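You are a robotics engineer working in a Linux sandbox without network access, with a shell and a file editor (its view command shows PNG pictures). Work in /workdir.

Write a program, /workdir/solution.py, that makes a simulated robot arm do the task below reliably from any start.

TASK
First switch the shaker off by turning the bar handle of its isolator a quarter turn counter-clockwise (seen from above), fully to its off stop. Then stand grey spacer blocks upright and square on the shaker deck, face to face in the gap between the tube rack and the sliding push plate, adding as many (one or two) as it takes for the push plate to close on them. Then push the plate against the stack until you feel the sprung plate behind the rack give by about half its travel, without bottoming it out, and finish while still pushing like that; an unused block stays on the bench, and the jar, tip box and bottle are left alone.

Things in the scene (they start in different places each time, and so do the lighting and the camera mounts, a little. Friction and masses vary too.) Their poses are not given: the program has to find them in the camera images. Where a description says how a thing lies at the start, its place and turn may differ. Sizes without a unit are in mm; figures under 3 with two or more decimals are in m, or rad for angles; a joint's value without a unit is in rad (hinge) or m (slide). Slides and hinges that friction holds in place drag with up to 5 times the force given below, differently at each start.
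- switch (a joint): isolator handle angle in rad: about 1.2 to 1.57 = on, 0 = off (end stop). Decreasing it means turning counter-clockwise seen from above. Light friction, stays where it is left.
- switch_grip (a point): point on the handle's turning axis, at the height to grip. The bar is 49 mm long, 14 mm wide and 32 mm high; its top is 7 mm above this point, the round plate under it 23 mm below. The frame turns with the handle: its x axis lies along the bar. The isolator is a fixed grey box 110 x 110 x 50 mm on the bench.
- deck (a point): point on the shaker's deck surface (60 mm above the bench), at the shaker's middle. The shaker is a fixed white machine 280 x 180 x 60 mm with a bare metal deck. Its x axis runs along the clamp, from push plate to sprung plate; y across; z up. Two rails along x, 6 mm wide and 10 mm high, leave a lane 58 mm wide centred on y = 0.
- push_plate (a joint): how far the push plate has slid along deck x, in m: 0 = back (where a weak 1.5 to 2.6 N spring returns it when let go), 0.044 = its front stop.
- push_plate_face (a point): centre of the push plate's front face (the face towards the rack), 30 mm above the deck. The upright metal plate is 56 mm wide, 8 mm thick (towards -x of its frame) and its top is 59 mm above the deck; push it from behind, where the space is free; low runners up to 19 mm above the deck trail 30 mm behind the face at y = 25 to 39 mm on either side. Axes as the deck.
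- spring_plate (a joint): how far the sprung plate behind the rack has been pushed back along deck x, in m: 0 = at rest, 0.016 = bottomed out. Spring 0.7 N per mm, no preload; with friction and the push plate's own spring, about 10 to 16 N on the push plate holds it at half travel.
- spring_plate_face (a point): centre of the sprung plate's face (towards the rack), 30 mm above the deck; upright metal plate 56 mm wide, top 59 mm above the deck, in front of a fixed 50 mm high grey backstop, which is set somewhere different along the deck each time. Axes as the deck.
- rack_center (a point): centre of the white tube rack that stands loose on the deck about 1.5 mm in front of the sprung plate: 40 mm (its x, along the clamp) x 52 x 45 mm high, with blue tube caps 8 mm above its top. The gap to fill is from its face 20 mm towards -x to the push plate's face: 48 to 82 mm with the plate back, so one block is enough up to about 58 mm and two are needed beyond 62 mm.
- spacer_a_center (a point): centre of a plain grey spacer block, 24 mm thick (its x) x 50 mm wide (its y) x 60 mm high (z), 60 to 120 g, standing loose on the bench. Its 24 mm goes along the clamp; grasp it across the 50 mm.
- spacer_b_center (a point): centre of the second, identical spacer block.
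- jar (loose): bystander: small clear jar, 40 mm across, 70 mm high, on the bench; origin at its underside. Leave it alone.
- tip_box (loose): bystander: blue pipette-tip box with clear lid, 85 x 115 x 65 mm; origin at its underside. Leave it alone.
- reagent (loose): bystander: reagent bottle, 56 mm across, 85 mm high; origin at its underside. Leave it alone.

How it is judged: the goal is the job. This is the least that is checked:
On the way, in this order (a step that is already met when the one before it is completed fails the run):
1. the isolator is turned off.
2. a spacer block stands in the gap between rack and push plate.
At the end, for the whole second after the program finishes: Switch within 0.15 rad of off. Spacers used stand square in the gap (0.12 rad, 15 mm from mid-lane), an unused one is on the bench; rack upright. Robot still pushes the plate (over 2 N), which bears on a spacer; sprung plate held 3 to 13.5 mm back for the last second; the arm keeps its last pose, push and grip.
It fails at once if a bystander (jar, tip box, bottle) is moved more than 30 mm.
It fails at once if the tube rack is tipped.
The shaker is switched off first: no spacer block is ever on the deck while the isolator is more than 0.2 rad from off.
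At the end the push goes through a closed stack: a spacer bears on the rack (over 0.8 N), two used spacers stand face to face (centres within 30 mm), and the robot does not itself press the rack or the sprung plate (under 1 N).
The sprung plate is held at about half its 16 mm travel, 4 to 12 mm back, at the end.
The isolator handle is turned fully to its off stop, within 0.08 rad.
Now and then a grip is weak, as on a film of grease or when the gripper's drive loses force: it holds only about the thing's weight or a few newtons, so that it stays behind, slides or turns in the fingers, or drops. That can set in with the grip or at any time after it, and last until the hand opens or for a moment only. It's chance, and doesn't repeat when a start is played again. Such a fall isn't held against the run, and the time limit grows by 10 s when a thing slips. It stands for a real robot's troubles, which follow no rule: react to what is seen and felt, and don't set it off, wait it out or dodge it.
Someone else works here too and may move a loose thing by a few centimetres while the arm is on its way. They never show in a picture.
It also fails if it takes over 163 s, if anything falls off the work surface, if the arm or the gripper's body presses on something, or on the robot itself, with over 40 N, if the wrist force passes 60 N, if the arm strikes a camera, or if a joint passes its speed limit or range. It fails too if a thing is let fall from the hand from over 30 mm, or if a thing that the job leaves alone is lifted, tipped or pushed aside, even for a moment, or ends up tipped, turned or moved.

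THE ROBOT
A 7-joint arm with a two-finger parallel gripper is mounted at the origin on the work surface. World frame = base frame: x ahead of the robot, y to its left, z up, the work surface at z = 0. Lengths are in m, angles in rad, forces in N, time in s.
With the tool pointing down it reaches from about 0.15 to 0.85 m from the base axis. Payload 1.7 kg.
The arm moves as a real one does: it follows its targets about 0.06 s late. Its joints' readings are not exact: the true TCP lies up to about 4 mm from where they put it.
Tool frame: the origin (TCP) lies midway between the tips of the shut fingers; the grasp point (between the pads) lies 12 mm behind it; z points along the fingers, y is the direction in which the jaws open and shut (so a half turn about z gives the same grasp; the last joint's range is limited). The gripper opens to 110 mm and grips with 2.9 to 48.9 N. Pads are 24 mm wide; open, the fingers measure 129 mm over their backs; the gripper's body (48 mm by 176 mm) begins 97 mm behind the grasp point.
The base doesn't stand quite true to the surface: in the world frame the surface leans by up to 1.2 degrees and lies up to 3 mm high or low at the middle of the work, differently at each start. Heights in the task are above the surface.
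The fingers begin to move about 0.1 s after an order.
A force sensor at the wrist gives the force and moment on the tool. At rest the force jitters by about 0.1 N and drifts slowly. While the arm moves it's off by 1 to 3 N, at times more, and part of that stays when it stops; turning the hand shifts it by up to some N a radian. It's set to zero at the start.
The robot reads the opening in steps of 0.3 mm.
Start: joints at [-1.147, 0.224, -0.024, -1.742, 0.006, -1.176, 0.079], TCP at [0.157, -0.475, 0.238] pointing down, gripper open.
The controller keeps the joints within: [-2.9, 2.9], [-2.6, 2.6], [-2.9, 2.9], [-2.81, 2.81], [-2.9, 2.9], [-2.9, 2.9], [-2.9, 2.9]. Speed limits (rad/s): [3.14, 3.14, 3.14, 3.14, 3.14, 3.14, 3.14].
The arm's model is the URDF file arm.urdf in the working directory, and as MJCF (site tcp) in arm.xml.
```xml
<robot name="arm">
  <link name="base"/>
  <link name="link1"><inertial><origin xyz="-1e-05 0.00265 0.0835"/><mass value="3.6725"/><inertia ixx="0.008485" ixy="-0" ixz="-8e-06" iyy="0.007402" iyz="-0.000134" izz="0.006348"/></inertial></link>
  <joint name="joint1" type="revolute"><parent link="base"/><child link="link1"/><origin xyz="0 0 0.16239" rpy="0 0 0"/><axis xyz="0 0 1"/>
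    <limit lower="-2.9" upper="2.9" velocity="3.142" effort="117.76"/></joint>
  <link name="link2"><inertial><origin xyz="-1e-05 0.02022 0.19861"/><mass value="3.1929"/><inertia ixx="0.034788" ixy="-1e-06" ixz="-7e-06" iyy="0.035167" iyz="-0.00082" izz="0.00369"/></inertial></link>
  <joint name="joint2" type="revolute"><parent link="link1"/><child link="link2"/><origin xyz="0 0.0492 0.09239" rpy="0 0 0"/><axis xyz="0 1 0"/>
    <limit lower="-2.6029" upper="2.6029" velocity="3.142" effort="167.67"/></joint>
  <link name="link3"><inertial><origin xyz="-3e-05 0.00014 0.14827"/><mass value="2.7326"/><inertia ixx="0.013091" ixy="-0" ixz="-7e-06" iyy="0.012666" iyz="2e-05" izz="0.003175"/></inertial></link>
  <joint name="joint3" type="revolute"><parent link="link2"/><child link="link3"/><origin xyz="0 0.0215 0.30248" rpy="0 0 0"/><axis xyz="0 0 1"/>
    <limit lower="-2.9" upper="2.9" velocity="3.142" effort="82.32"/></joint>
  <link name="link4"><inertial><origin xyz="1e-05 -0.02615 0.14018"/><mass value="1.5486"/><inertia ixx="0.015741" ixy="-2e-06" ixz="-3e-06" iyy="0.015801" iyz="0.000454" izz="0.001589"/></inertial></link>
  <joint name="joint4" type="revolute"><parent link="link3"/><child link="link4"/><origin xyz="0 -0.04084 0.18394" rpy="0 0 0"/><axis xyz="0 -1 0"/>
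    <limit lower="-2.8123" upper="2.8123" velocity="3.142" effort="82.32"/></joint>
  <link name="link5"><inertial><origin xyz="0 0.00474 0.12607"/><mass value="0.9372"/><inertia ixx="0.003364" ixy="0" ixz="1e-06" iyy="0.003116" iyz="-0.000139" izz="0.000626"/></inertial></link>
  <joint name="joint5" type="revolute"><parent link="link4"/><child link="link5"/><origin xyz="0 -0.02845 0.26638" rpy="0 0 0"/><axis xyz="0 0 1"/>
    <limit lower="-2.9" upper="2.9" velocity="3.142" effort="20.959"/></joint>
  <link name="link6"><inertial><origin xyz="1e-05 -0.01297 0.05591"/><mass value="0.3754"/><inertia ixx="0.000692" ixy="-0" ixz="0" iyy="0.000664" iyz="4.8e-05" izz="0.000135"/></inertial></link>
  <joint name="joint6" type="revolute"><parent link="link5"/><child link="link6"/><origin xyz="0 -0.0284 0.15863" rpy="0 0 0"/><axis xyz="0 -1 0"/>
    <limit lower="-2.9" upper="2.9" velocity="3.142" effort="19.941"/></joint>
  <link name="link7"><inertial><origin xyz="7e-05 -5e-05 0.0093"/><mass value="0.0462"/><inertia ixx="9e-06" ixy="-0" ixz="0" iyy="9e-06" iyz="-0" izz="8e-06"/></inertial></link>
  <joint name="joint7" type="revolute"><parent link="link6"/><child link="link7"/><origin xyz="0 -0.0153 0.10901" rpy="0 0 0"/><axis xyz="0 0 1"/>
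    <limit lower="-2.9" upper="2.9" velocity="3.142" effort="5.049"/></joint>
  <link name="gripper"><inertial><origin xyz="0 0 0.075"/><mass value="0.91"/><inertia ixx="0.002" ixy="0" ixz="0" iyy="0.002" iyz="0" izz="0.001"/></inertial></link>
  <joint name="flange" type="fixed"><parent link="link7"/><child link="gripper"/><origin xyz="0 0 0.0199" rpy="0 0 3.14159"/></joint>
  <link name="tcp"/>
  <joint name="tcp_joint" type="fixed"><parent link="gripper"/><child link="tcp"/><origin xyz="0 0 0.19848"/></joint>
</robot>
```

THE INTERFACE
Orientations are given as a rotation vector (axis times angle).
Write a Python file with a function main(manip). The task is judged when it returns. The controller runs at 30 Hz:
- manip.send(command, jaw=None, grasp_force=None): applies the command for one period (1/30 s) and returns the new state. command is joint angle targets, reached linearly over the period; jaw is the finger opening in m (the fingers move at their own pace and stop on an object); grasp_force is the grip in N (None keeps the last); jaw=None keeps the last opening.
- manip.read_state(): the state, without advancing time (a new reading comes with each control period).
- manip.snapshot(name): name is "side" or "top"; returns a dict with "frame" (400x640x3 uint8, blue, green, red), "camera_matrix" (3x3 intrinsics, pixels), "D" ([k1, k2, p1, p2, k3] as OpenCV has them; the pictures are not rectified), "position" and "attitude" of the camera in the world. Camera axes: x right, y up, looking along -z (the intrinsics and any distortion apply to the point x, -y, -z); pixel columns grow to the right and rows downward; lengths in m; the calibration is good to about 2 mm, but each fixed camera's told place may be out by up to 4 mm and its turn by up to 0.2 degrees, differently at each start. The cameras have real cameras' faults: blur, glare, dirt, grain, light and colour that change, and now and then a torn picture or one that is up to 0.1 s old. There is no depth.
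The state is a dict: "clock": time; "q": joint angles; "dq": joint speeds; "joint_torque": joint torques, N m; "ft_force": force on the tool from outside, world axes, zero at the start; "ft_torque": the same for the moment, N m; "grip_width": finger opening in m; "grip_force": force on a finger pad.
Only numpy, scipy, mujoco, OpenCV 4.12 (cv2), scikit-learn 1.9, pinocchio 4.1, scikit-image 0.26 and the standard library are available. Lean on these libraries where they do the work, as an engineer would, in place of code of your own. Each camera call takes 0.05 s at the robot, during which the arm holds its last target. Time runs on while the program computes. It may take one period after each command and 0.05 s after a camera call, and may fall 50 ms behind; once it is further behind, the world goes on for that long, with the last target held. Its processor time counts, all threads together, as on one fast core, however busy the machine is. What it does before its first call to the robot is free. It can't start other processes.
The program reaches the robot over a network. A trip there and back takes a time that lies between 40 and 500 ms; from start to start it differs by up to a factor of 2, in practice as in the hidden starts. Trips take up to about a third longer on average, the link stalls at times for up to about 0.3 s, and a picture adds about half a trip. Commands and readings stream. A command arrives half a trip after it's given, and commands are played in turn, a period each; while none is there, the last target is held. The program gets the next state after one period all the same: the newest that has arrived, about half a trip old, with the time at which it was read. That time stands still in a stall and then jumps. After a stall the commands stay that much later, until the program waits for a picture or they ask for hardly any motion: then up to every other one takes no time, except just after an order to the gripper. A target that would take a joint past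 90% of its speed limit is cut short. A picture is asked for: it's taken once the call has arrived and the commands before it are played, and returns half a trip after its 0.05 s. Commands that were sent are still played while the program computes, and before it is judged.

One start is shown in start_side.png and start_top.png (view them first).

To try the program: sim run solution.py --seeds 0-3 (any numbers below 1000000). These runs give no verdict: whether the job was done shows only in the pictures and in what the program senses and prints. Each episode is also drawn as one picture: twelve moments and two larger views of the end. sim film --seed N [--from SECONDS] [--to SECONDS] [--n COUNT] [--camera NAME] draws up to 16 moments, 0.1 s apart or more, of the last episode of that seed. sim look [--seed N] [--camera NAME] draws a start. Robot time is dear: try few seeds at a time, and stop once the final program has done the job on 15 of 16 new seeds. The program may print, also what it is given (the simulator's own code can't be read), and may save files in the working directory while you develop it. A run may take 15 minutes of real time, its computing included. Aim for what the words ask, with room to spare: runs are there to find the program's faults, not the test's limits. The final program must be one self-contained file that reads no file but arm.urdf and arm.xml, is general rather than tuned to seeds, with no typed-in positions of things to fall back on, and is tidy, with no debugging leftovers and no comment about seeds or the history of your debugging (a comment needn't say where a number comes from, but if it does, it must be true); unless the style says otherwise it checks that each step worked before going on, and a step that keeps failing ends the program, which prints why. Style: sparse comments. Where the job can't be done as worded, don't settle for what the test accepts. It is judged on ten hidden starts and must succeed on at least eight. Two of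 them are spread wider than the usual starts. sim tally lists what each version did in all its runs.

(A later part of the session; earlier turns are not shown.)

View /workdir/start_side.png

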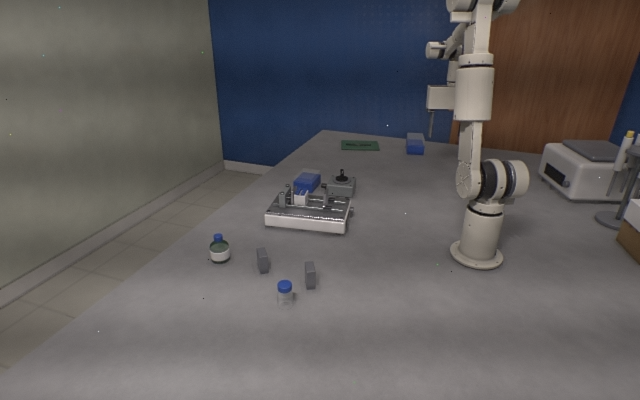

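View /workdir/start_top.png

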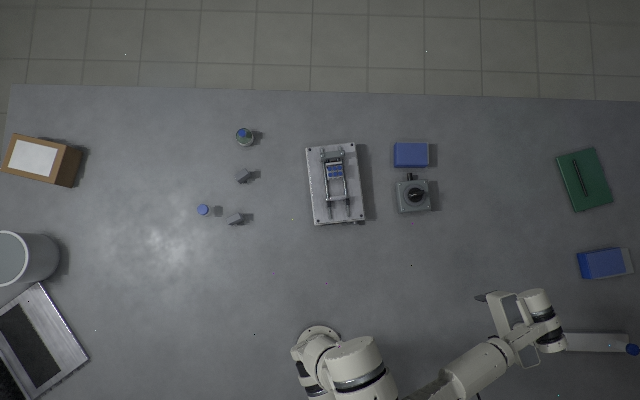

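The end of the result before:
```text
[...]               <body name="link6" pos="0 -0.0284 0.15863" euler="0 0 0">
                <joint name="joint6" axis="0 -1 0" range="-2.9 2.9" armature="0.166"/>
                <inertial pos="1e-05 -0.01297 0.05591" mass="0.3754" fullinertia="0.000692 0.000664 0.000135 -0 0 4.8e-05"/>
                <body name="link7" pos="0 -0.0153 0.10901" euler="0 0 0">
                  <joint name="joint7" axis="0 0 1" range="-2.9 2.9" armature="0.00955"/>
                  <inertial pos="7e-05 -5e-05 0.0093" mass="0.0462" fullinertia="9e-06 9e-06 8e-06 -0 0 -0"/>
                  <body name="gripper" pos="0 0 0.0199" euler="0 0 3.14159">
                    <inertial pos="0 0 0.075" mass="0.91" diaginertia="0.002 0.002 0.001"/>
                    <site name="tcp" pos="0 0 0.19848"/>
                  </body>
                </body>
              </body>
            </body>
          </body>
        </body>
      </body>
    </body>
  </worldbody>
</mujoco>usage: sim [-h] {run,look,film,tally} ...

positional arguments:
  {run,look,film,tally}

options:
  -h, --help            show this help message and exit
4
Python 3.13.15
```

```bash
cd /workdir; for c in run look film tally; do sim $c --help; done; ls pics; cat arm.urdf | head -5; python -c "import matplotlib; print(matplotlib.__version__)"; pip list 2>/dev/null
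```

```bash
cd /workdir; python -c "
import cv2
a=cv2.imread('start_top.png')[110:250,180:450];b=cv2.imread('start_side.png')[160:310,195:370]
cv2.imwrite('/tmp/a.png',cv2.resize(a,None,fx=6,fy=6,interpolation=cv2.INTER_CUBIC));cv2.imwrite('/tmp/b.png',cv2.resize(b,None,fx=7,fy=7,interpolation=cv2.INTER_CUBIC))"
```

View /tmp/a.png

View /tmp/b.png

```text
usage: sim run [-h] [--seeds SEEDS] [--film] program

positional arguments:
  program

options:
  -h, --help     show this help message and exit
  --seeds SEEDS
  --film
usage: sim look [-h] [--seed SEED] [--camera CAMERA]

options:
  -h, --help       show this help message and exit
  --seed SEED
  --camera CAMERA
usage: sim film [-h] [--seed SEED] [--from START] [--to STOP] [--n N]
                [--camera CAMERA]

options:
  -h, --help       show this help message and exit
  --seed SEED
  --from START
  --to STOP
  --n N
  --camera CAMERA
usage: sim tally [-h] [program]

positional arguments:
  program

options:
  -h, --help  show this help message and exit
<robot name="arm">
  <link name="base"/>
  <link name="link1"><inertial><origin xyz="-1e-05 0.00265 0.0835"/><mass value="3.6725"/><inertia ixx="0.008485" ixy="-0" ixz="-8e-06" iyy="0.007402" iyz="-0.000134" izz="0.006348"/></inertial></link>
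  <joint name="joint1" type="revolute"><parent link="base"/><child link="link1"/><origin xyz="0 0 0.16239" rpy="0 0 0"/><axis xyz="0 0 1"/>
    <limit lower="-2.9" upper="2.9" velocity="3.142" effort="117.76"/></joint>
Traceback (most recent call last):
  File "<string>", line 1, in <module>
    import matplotlib; print(matplotlib.__version__)
    ^^^^^^^^^^^^^^^^^
ModuleNotFoundError: No module named 'matplotlib'
```

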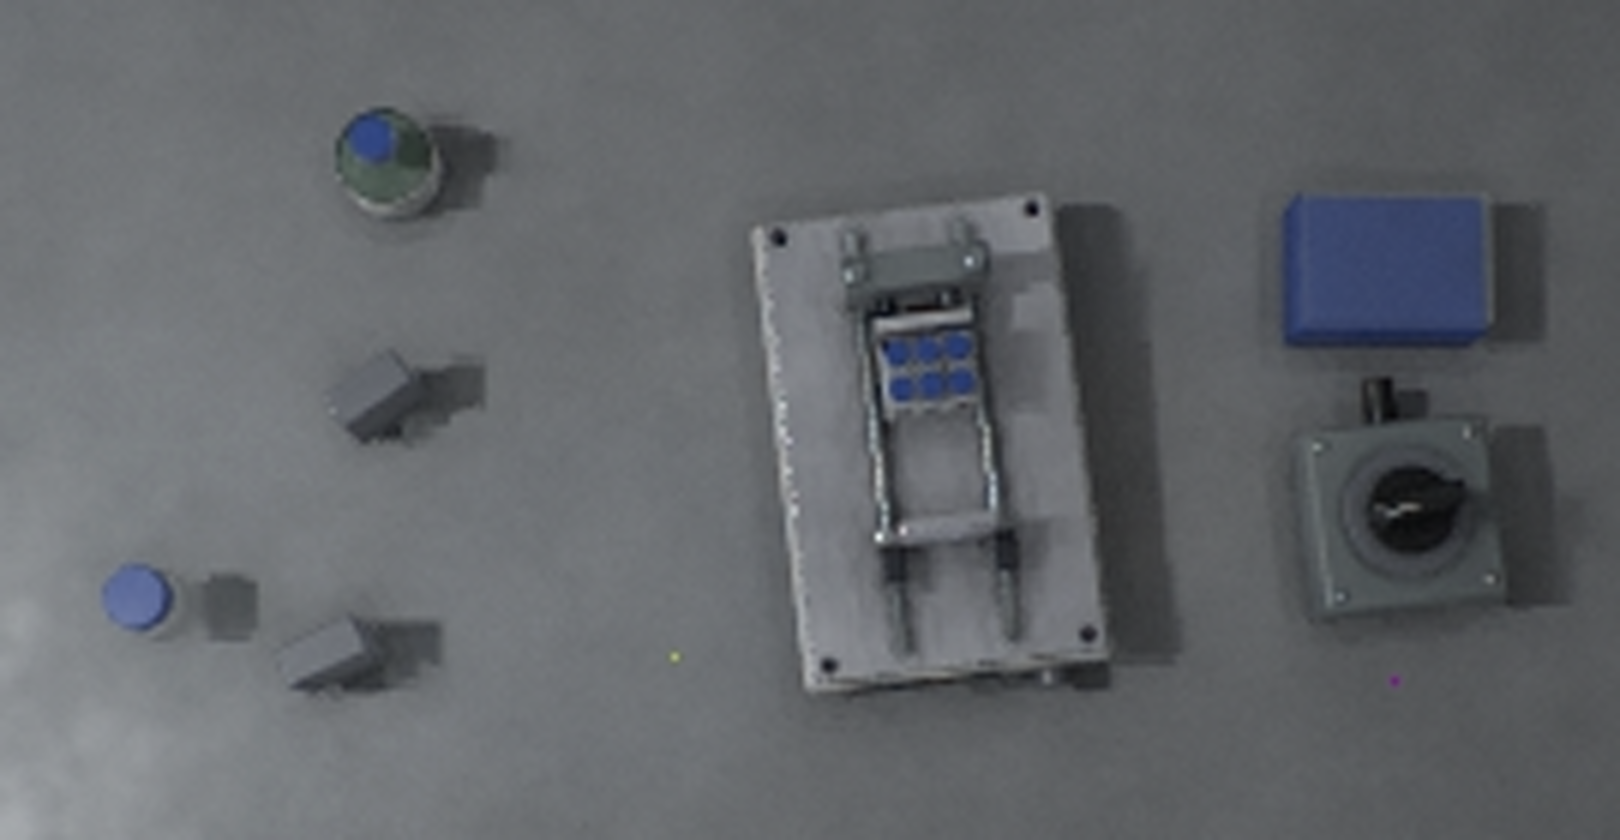

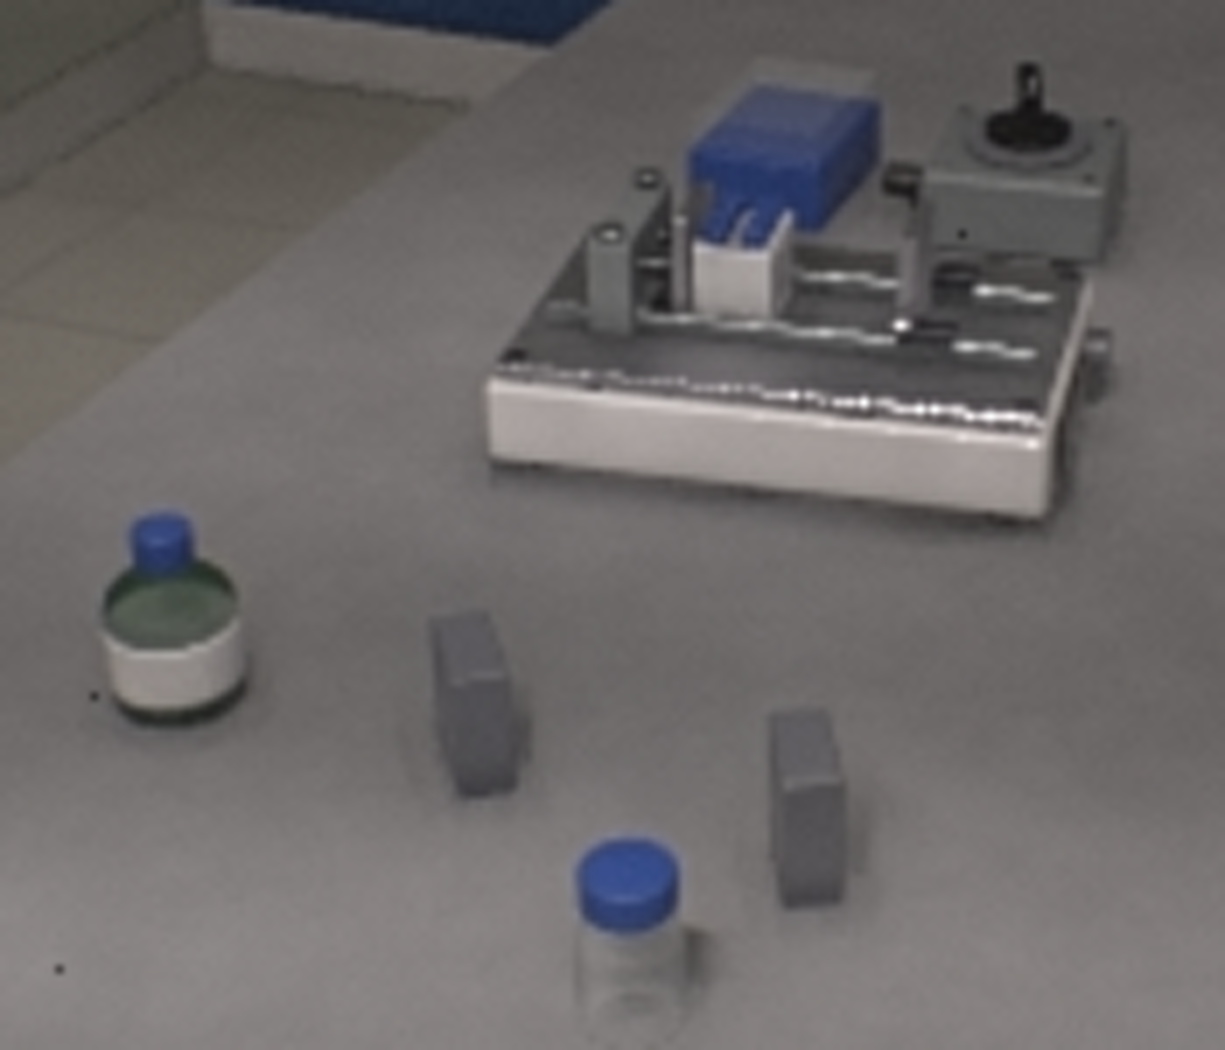

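```bash
cd /workdir; mkdir -p dev data; cat > dev/capture.py <<'E'
import pickle, time, os, numpy as np
def main(manip):
    s0=manip.read_state()
    out={'side':[], 'top':[]}
    for i in range(5):
        for c in ('top','side'):
            out[c].append(manip.snapshot(c))
    s=manip.send(s0['q'])
    print(s0, s['clock'])
    for c in out: print({k:v for k,v in out[c][0].items() if k!='frame'})
    n=len(os.listdir('data'))
    pickle.dump(out,open('data/cap_%d_%d.pkl'%(time.time()*1000,os.getpid()),'wb'))
E
time sim run dev/capture.py --seeds 0-1; ls data pics; time sim look --seed 5
```

```text
seed 0: ran (7.91 s)
  peaks (forces smoothed over 0.04 s; joint_speed as a share of its limit): {'wrist_N': 0.02, 'joint_speed': 0.0}
  printed:
    {'clock': 0.0, 'q': array([-1.14729686,  0.2242673 , -0.02384998, -1.74245239,  0.00580716,
           -1.17577125,  0.0792024 ]), 'dq': array([-0.00105253, -0.00038328, -0.0007015 ,  0.00031932,  0.00042513,
            0.0020399 ,  0.00041169]), 'joint_torque': array([ -0.15066227, -18.37067759,  -0.75719218,  11.82963334,
            -0.4858071 ,   0.04020111,   0.04155774]), 'ft_force': array([0., 0., 0.]), 'ft_torque': array([-0.00216145, -0.0013981 , -0.00325116]), 'grip_force': 0.0, 'grip_width': 0.110416} 6.2167
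    {'camera_matrix': array([[392.7 ,   0.  , 324.58],
           [  0.  , 392.06, 202.39],
           [  0.  ,   0.  ,   1.  ]]), 'D': array([-5.397e-02,  6.045e-02, -7.000e-05,  4.300e-04, -1.970e-02]), 'position': array([0.1213123 , 1.09996525, 0.6723045 ]), 'attitude': array([ 0.25143747, -1.48259674, -2.39925145])}
    {'camera_matrix': array([[386.42222222,   0.        , 321.1       ],
           [  0.        , 386.56111111, 199.57777778],
           [  0.        ,   0.        ,   1.        ]]), 'D': array([ 8.700e-03, -5.664e-02, -3.500e-04,  8.000e-05,  3.764e-02]), 'position': array([ 0.34684252, -0.01706197,  1.38558521]), 'attitude': array([ 0.11263372, -0.09830882, -1.57475084])}
seed 1: ran (8.94 s)
  peaks (forces smoothed over 0.04 s; joint_speed as a share of its limit): {'wrist_N': 0.02, 'joint_speed': 0.0}
  printed:
    {'clock': 0.0, 'q': array([-1.14731199,  0.2242729 , -0.02386491, -1.74298595,  0.00580277,
           -1.17576391,  0.07919935]), 'dq': array([-0.0008466 , -0.00022785,  0.00082411,  0.00147029,  0.00049071,
           -0.00039443,  0.00034748]), 'joint_torque': array([  0.23957829, -18.45050045,  -0.52231577,  10.47960597,
            -0.41074098,   0.0462057 ,   0.04089173]), 'ft_force': array([0., 0., 0.]), 'ft_torque': array([ 0.00320827, -0.00734038,  0.00217173]), 'grip_force': 0.0, 'grip_width': 0.110416} 7.175
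    {'camera_matrix': array([[392.7 ,   0.  , 324.58],
           [  0.  , 392.06, 202.39],
           [  0.  ,   0.  ,   1.  ]]), 'D': array([-5.397e-02,  6.045e-02, -7.000e-05,  4.300e-04, -1.970e-02]), 'position': array([0.13175774, 1.12265583, 0.67655709]), 'attitude': array([ 0.25766363, -1.49009191, -2.42579695])}
    {'camera_matrix': array([[386.42222222,   0.        , 321.1       ],
           [  0.        , 386.56111111, 199.57777778],
           [  0.        ,   0.        ,   1.        ]]), 'D': array([ 8.700e-03, -5.664e-02, -3.500e-04,  8.000e-05,  3.764e-02]), 'position': array([0.35464282, 0.00972331, 1.4084106 ]), 'attitude': array([ 0.09896927, -0.09877939, -1.58870347])}
seed 0 drawn, picture: /workdir/pics/film_2_0.png
seed 1 drawn, picture: /workdir/pics/film_2_1.png
2 run
data:
cap_1799217375684_965.pkl
cap_1799217376301_966.pkl

pics:
film_2_0.png
film_2_1.png
picture: /workdir/pics/look_1.png

real	0m12.492s
user	0m0.032s
sys	0m0.008s

real	0m3.203s
user	0m0.036s
sys	0m0.004s
```

View /workdir/pics/look_1.png

View /workdir/pics/film_2_1.png

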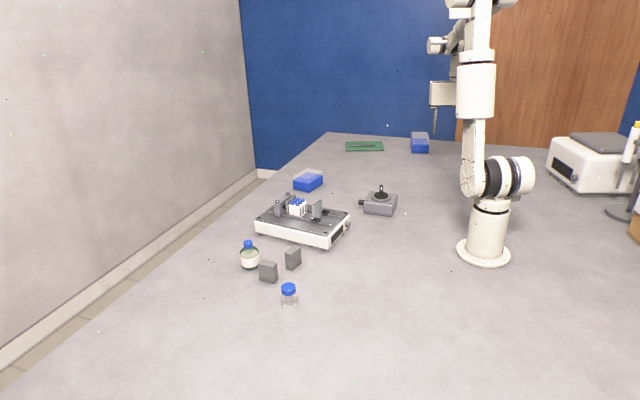

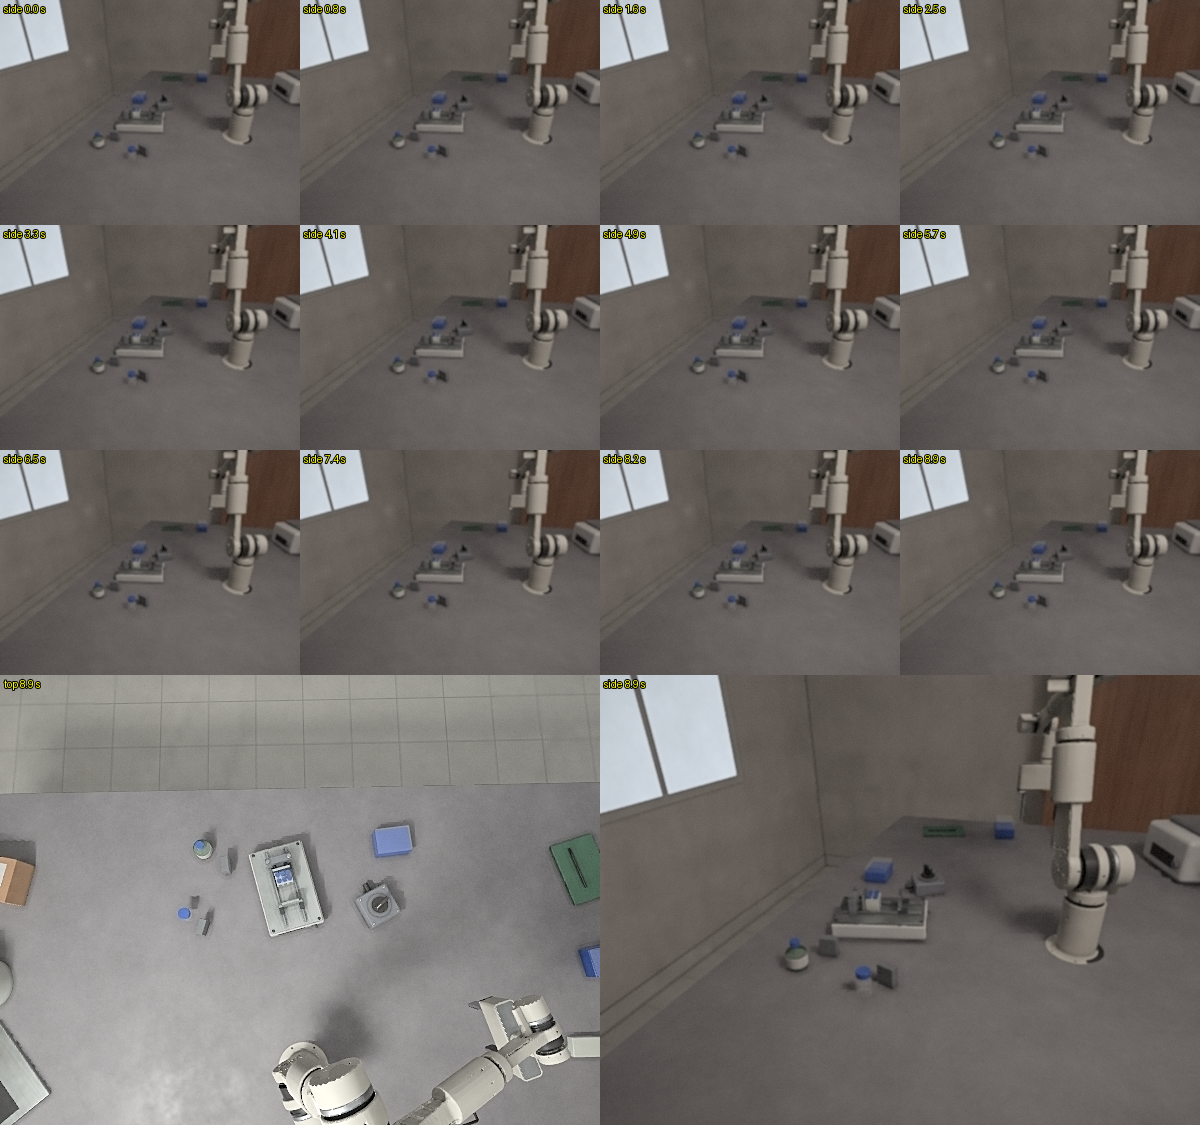

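```bash
cd /workdir; ls data | sort | awk '{system("mv data/"$1" data/s"NR-1".pkl")}'; cat > dev/capture.py <<'E'
import pickle, time, os, numpy as np
def main(manip):
    out={'side':[], 'top':[]}
    for i in range(3):
        for c in ('top','side'):
            out[c].append(manip.snapshot(c))
    n='data/cap_%d_%d.pkl'%(time.time()*1000,os.getpid())
    pickle.dump(out,open(n,'wb')); print(n)
E
sim run dev/capture.py --seeds 2-19 > /tmp/o.txt; awk '/^seed [0-9]+: /{s=$2; sub(":","",s); print} /data\/cap/{system("mv "$1" data/s"s".pkl")}' /tmp/o.txt; ls data
cat > dev/mont.py <<'E'
import pickle,cv2,numpy as np,sys
for c,(y0,y1,x0,x1) in dict(top=(90,290,160,480),side=(140,340,150,470)).items():
    T=[]
    for s in range(20):
        d=pickle.load(open(f'data/s{s}.pkl','rb'))
        im=np.median([x['frame'] for x in d[c]],0).astype(np.uint8)[y0:y1,x0:x1]
        im=cv2.resize(im,None,fx=1.5,fy=1.5,interpolation=cv2.INTER_CUBIC); cv2.putText(im,str(s),(5,20),0,.7,(0,255,255),2); T.append(im)
    cv2.imwrite(f'/tmp/m_{c}.png',np.vstack([np.hstack(T[i:i+4]) for i in range(0,20,4)]))
E
python dev/mont.py
```

View /tmp/m_top.png

View /tmp/m_side.png

```text
seed 2: ran (5.47 s)
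seed 3: ran (6.17 s)
seed 4: ran (6.29 s)
seed 5: ran (5.09 s)
seed 6: ran (5.77 s)
seed 7: ran (5.62 s)
seed 8: ran (6.19 s)
seed 9: ran (5.85 s)
seed 10: ran (6.17 s)
seed 11: ran (4.88 s)
seed 12: ran (5.2 s)
seed 13: ran (6.16 s)
seed 14: ran (6.17 s)
seed 15: ran (6.2 s)
seed 16: ran (6.05 s)
seed 17: ran (4.9 s)
seed 18: ran (5.72 s)
seed 19: ran (6.18 s)
s0.pkl
s1.pkl
s10.pkl
s11.pkl
s12.pkl
s13.pkl
s14.pkl
s15.pkl
s16.pkl
s17.pkl
s18.pkl
s19.pkl
s2.pkl
s3.pkl
s4.pkl
s5.pkl
s6.pkl
s7.pkl
s8.pkl
s9.pkl
```

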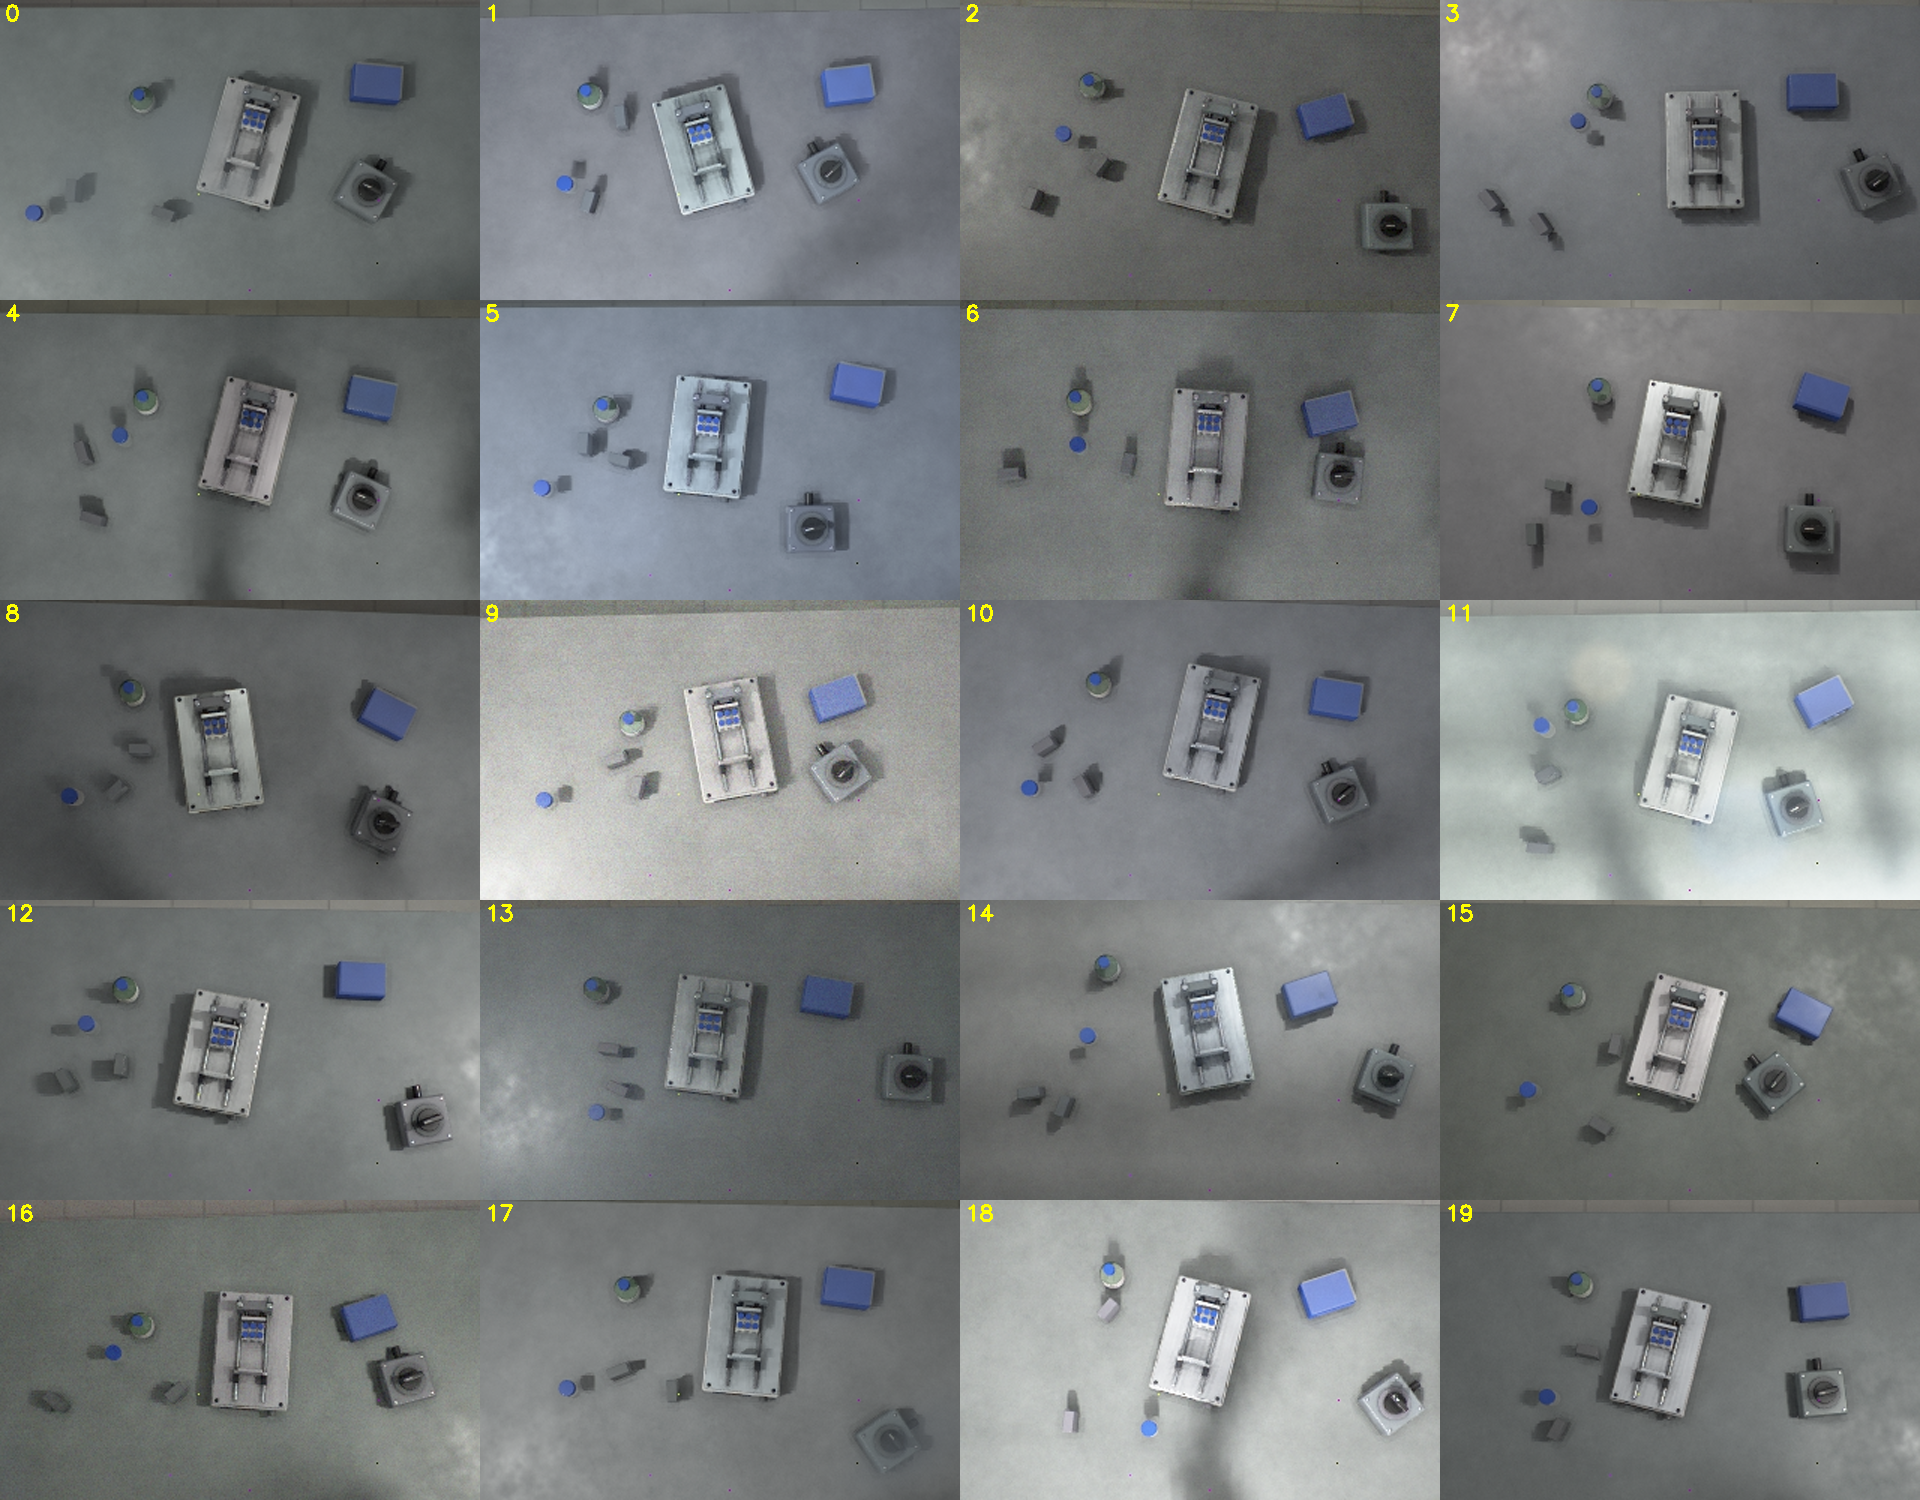

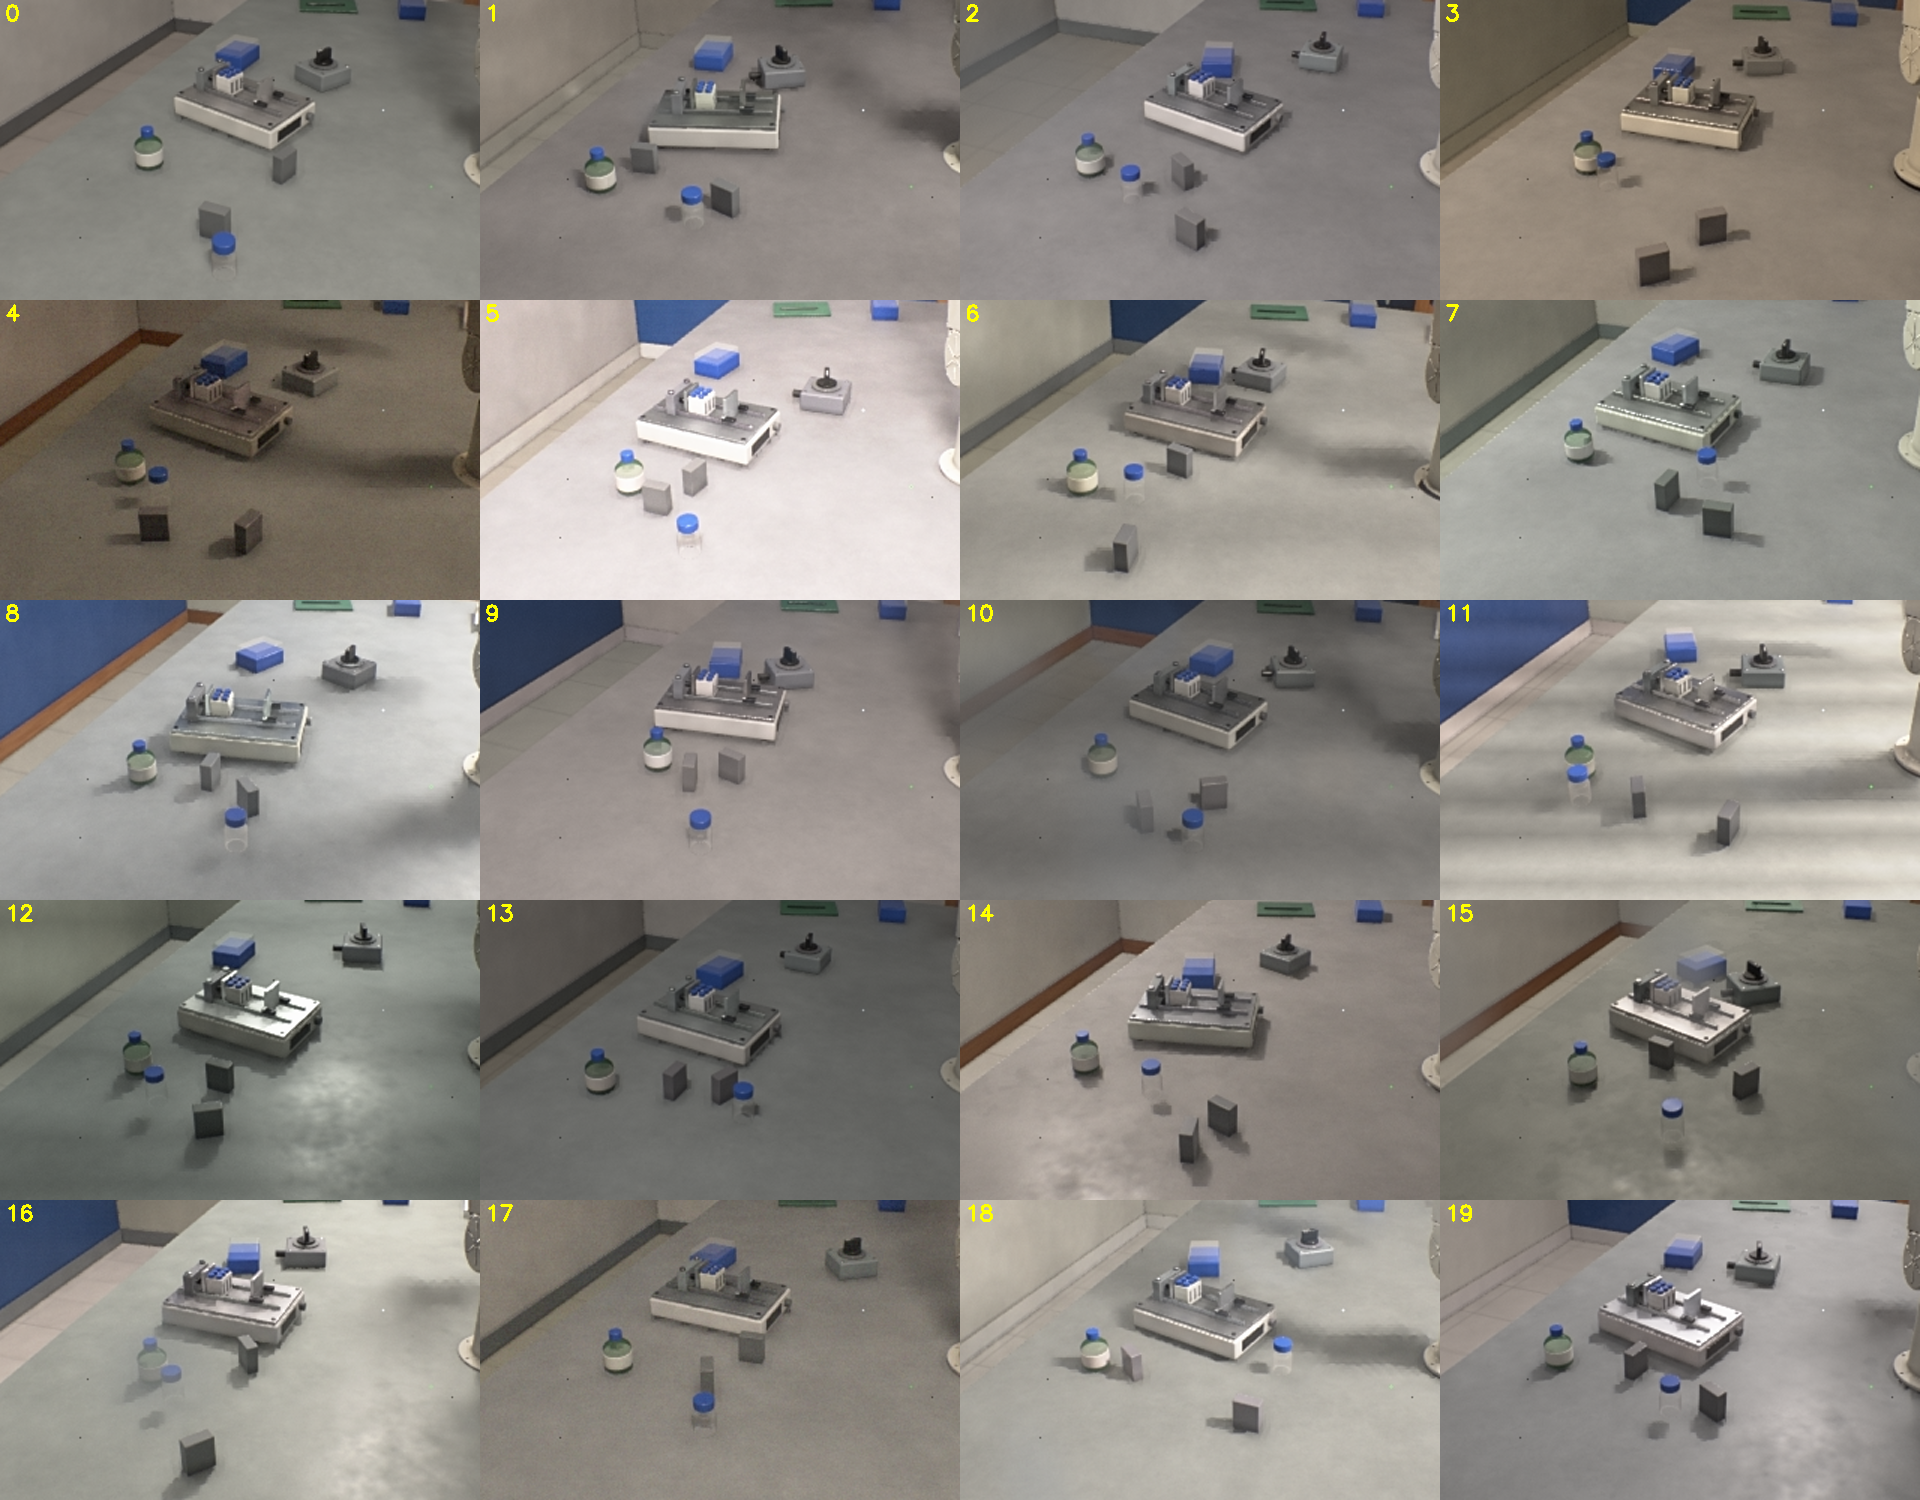

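```bash
cd /workdir; cat > dev/p0.py <<'E'
import pickle,cv2,numpy as np
from scipy.spatial.transform import Rotation as Rot
from scipy.optimize import minimize
class V:
    def __init__(s,shots):
        a=shots[0]; s.K=a['camera_matrix'];s.D=a['D'];s.p=a['position'];s.R=Rot.from_rotvec(a['attitude']).as_matrix()*[1,-1,-1]
        s.im=np.median([x['frame'] for x in shots],0).astype(np.float32); s.g=s.im.mean(2)
    def proj(s,P):
        c=(P-s.p)@s.R; x=c[...,0]/c[...,2];y=c[...,1]/c[...,2];r=x*x+y*y;k1,k2,p1,p2,k3=s.D
        f=1+r*(k1+r*(k2+r*k3))
        return np.stack([s.K[0,0]*(x*f+2*p1*x*y+p2*(r+2*x*x))+s.K[0,2],s.K[1,1]*(y*f+p1*(r+2*y*y)+2*p2*x*y)+s.K[1,2]],-1).astype(np.float32)
    def samp(s,im,P): return cv2.remap(im,s.proj(P),None,cv2.INTER_CUBIC)
def grid(c,yaw,z,hx,hy,r):
    X,Y=np.meshgrid(np.arange(-hx,hx+1e-9,r),np.arange(hy,-hy-1e-9,-r))
    return np.stack([c[0]+X*np.cos(yaw)-Y*np.sin(yaw),c[1]+X*np.sin(yaw)+Y*np.cos(yaw),X*0+z],-1)
if __name__=='__main__':
  T=[];A=[];B=[]
  for s in range(20):
    d=pickle.load(open(f'data/s{s}.pkl','rb')); v=V(d['top'])
    bh=cv2.morphologyEx(v.g,cv2.MORPH_BLACKHAT,np.ones((5,5)))/v.g.mean(); bh=cv2.GaussianBlur(bh,(0,0),.8)
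    def sc(p):
        x,y,a,L,W=p
        q=np.array([[i*L,j*W] for i in(-1,1) for j in(-1,1)])@np.array([[np.cos(a),np.sin(a)],[-np.sin(a),np.cos(a)]])+[x,y]
        return -np.sqrt(np.maximum(v.samp(bh,np.c_[q,[.06]*4][None]),0)).sum()
    best=(0,)
    for a in np.arange(-.5,.5,.02):
        G=grid((.55,0),0,.06,.1,.1,.002); m=np.min([v.samp(bh,G+[i*.125*np.cos(a)-j*.075*np.sin(a),i*.125*np.sin(a)+j*.075*np.cos(a),0]) for i in(-1,1) for j in(-1,1)],0)
        k=np.unravel_index(m.argmax(),m.shape)
        if m[k]>best[0]: best=(m[k],*G[k][:2],a)
    x0=np.r_[best[1:],.125,.075]
    r=minimize(sc,x0,method='Nelder-Mead',options=dict(initial_simplex=np.vstack([x0,x0+np.diag([.002,.002,.01,.002,.002])]),xatol=1e-4));p=r.x
    print(s,np.round(p,4),round(best[0],2))
    A.append(v.samp(v.im,grid(p,p[2],.06,.16,.1,.0005)))
    T.append(v.samp(v.im,grid(p,p[2],.115,.12,.06,.0005)))
  n=lambda a:np.clip(a/np.percentile(a,99)*255,0,255).astype(np.uint8)
  cv2.imwrite('/tmp/a.png',cv2.resize(n(np.mean(A,0)),None,fx=2,fy=2))
  cv2.imwrite('/tmp/b.png',np.vstack([np.hstack([n(t) for t in T[i:i+4]]) for i in range(0,20,4)]))
E
python dev/p0.py
```

View /tmp/a.png

View /tmp/b.png

```text
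0 [ 0.5829 -0.0223 -0.2719  0.1267  0.0751] 0.48
1 [0.5684 0.0524 0.2527 0.1261 0.0748] 0.48
2 [ 0.5614 -0.0204 -0.2292  0.1266  0.0748] 0.57
3 [ 0.5453 -0.0295  0.0454  0.1269  0.0749] 0.55
4 [ 5.948e-01  3.000e-04 -2.397e-01  1.263e-01  7.490e-02] 0.67
5 [ 0.5879  0.0296 -0.1224  0.1264  0.0746] 0.58
6 [ 0.5724 -0.0175 -0.0697  0.1267  0.0751] 0.61
7 [ 0.5766  0.0374 -0.1506  0.127   0.0752] 0.77
8 [0.5609 0.0471 0.1598 0.1264 0.0749] 0.79
9 [ 0.5981 -0.0196  0.1554  0.1262  0.0747] 0.51
10 [ 0.5986 -0.0308 -0.2009  0.1263  0.0746] 0.56
11 [ 5.428e-01 -1.000e-04 -2.618e-01  1.263e-01  7.470e-02] 0.42
12 [ 0.5561  0.0476 -0.18    0.1268  0.0748] 0.73
13 [ 0.5956  0.0361 -0.1347  0.1265  0.075 ] 0.56
14 [ 0.5872 -0.0101  0.2034  0.1267  0.075 ] 0.59
15 [ 0.5802  0.0336 -0.2534  0.1261  0.0749] 0.85
16 [ 0.573  -0.0099 -0.0869  0.1268  0.075 ] 0.66
17 [ 0.5863 -0.0303 -0.0722  0.1264  0.0751] 0.6
18 [ 0.5643  0.0234 -0.2348  0.1269  0.075 ] 0.54
19 [ 0.5674  0.0467 -0.2414  0.1265  0.0749] 0.75
```

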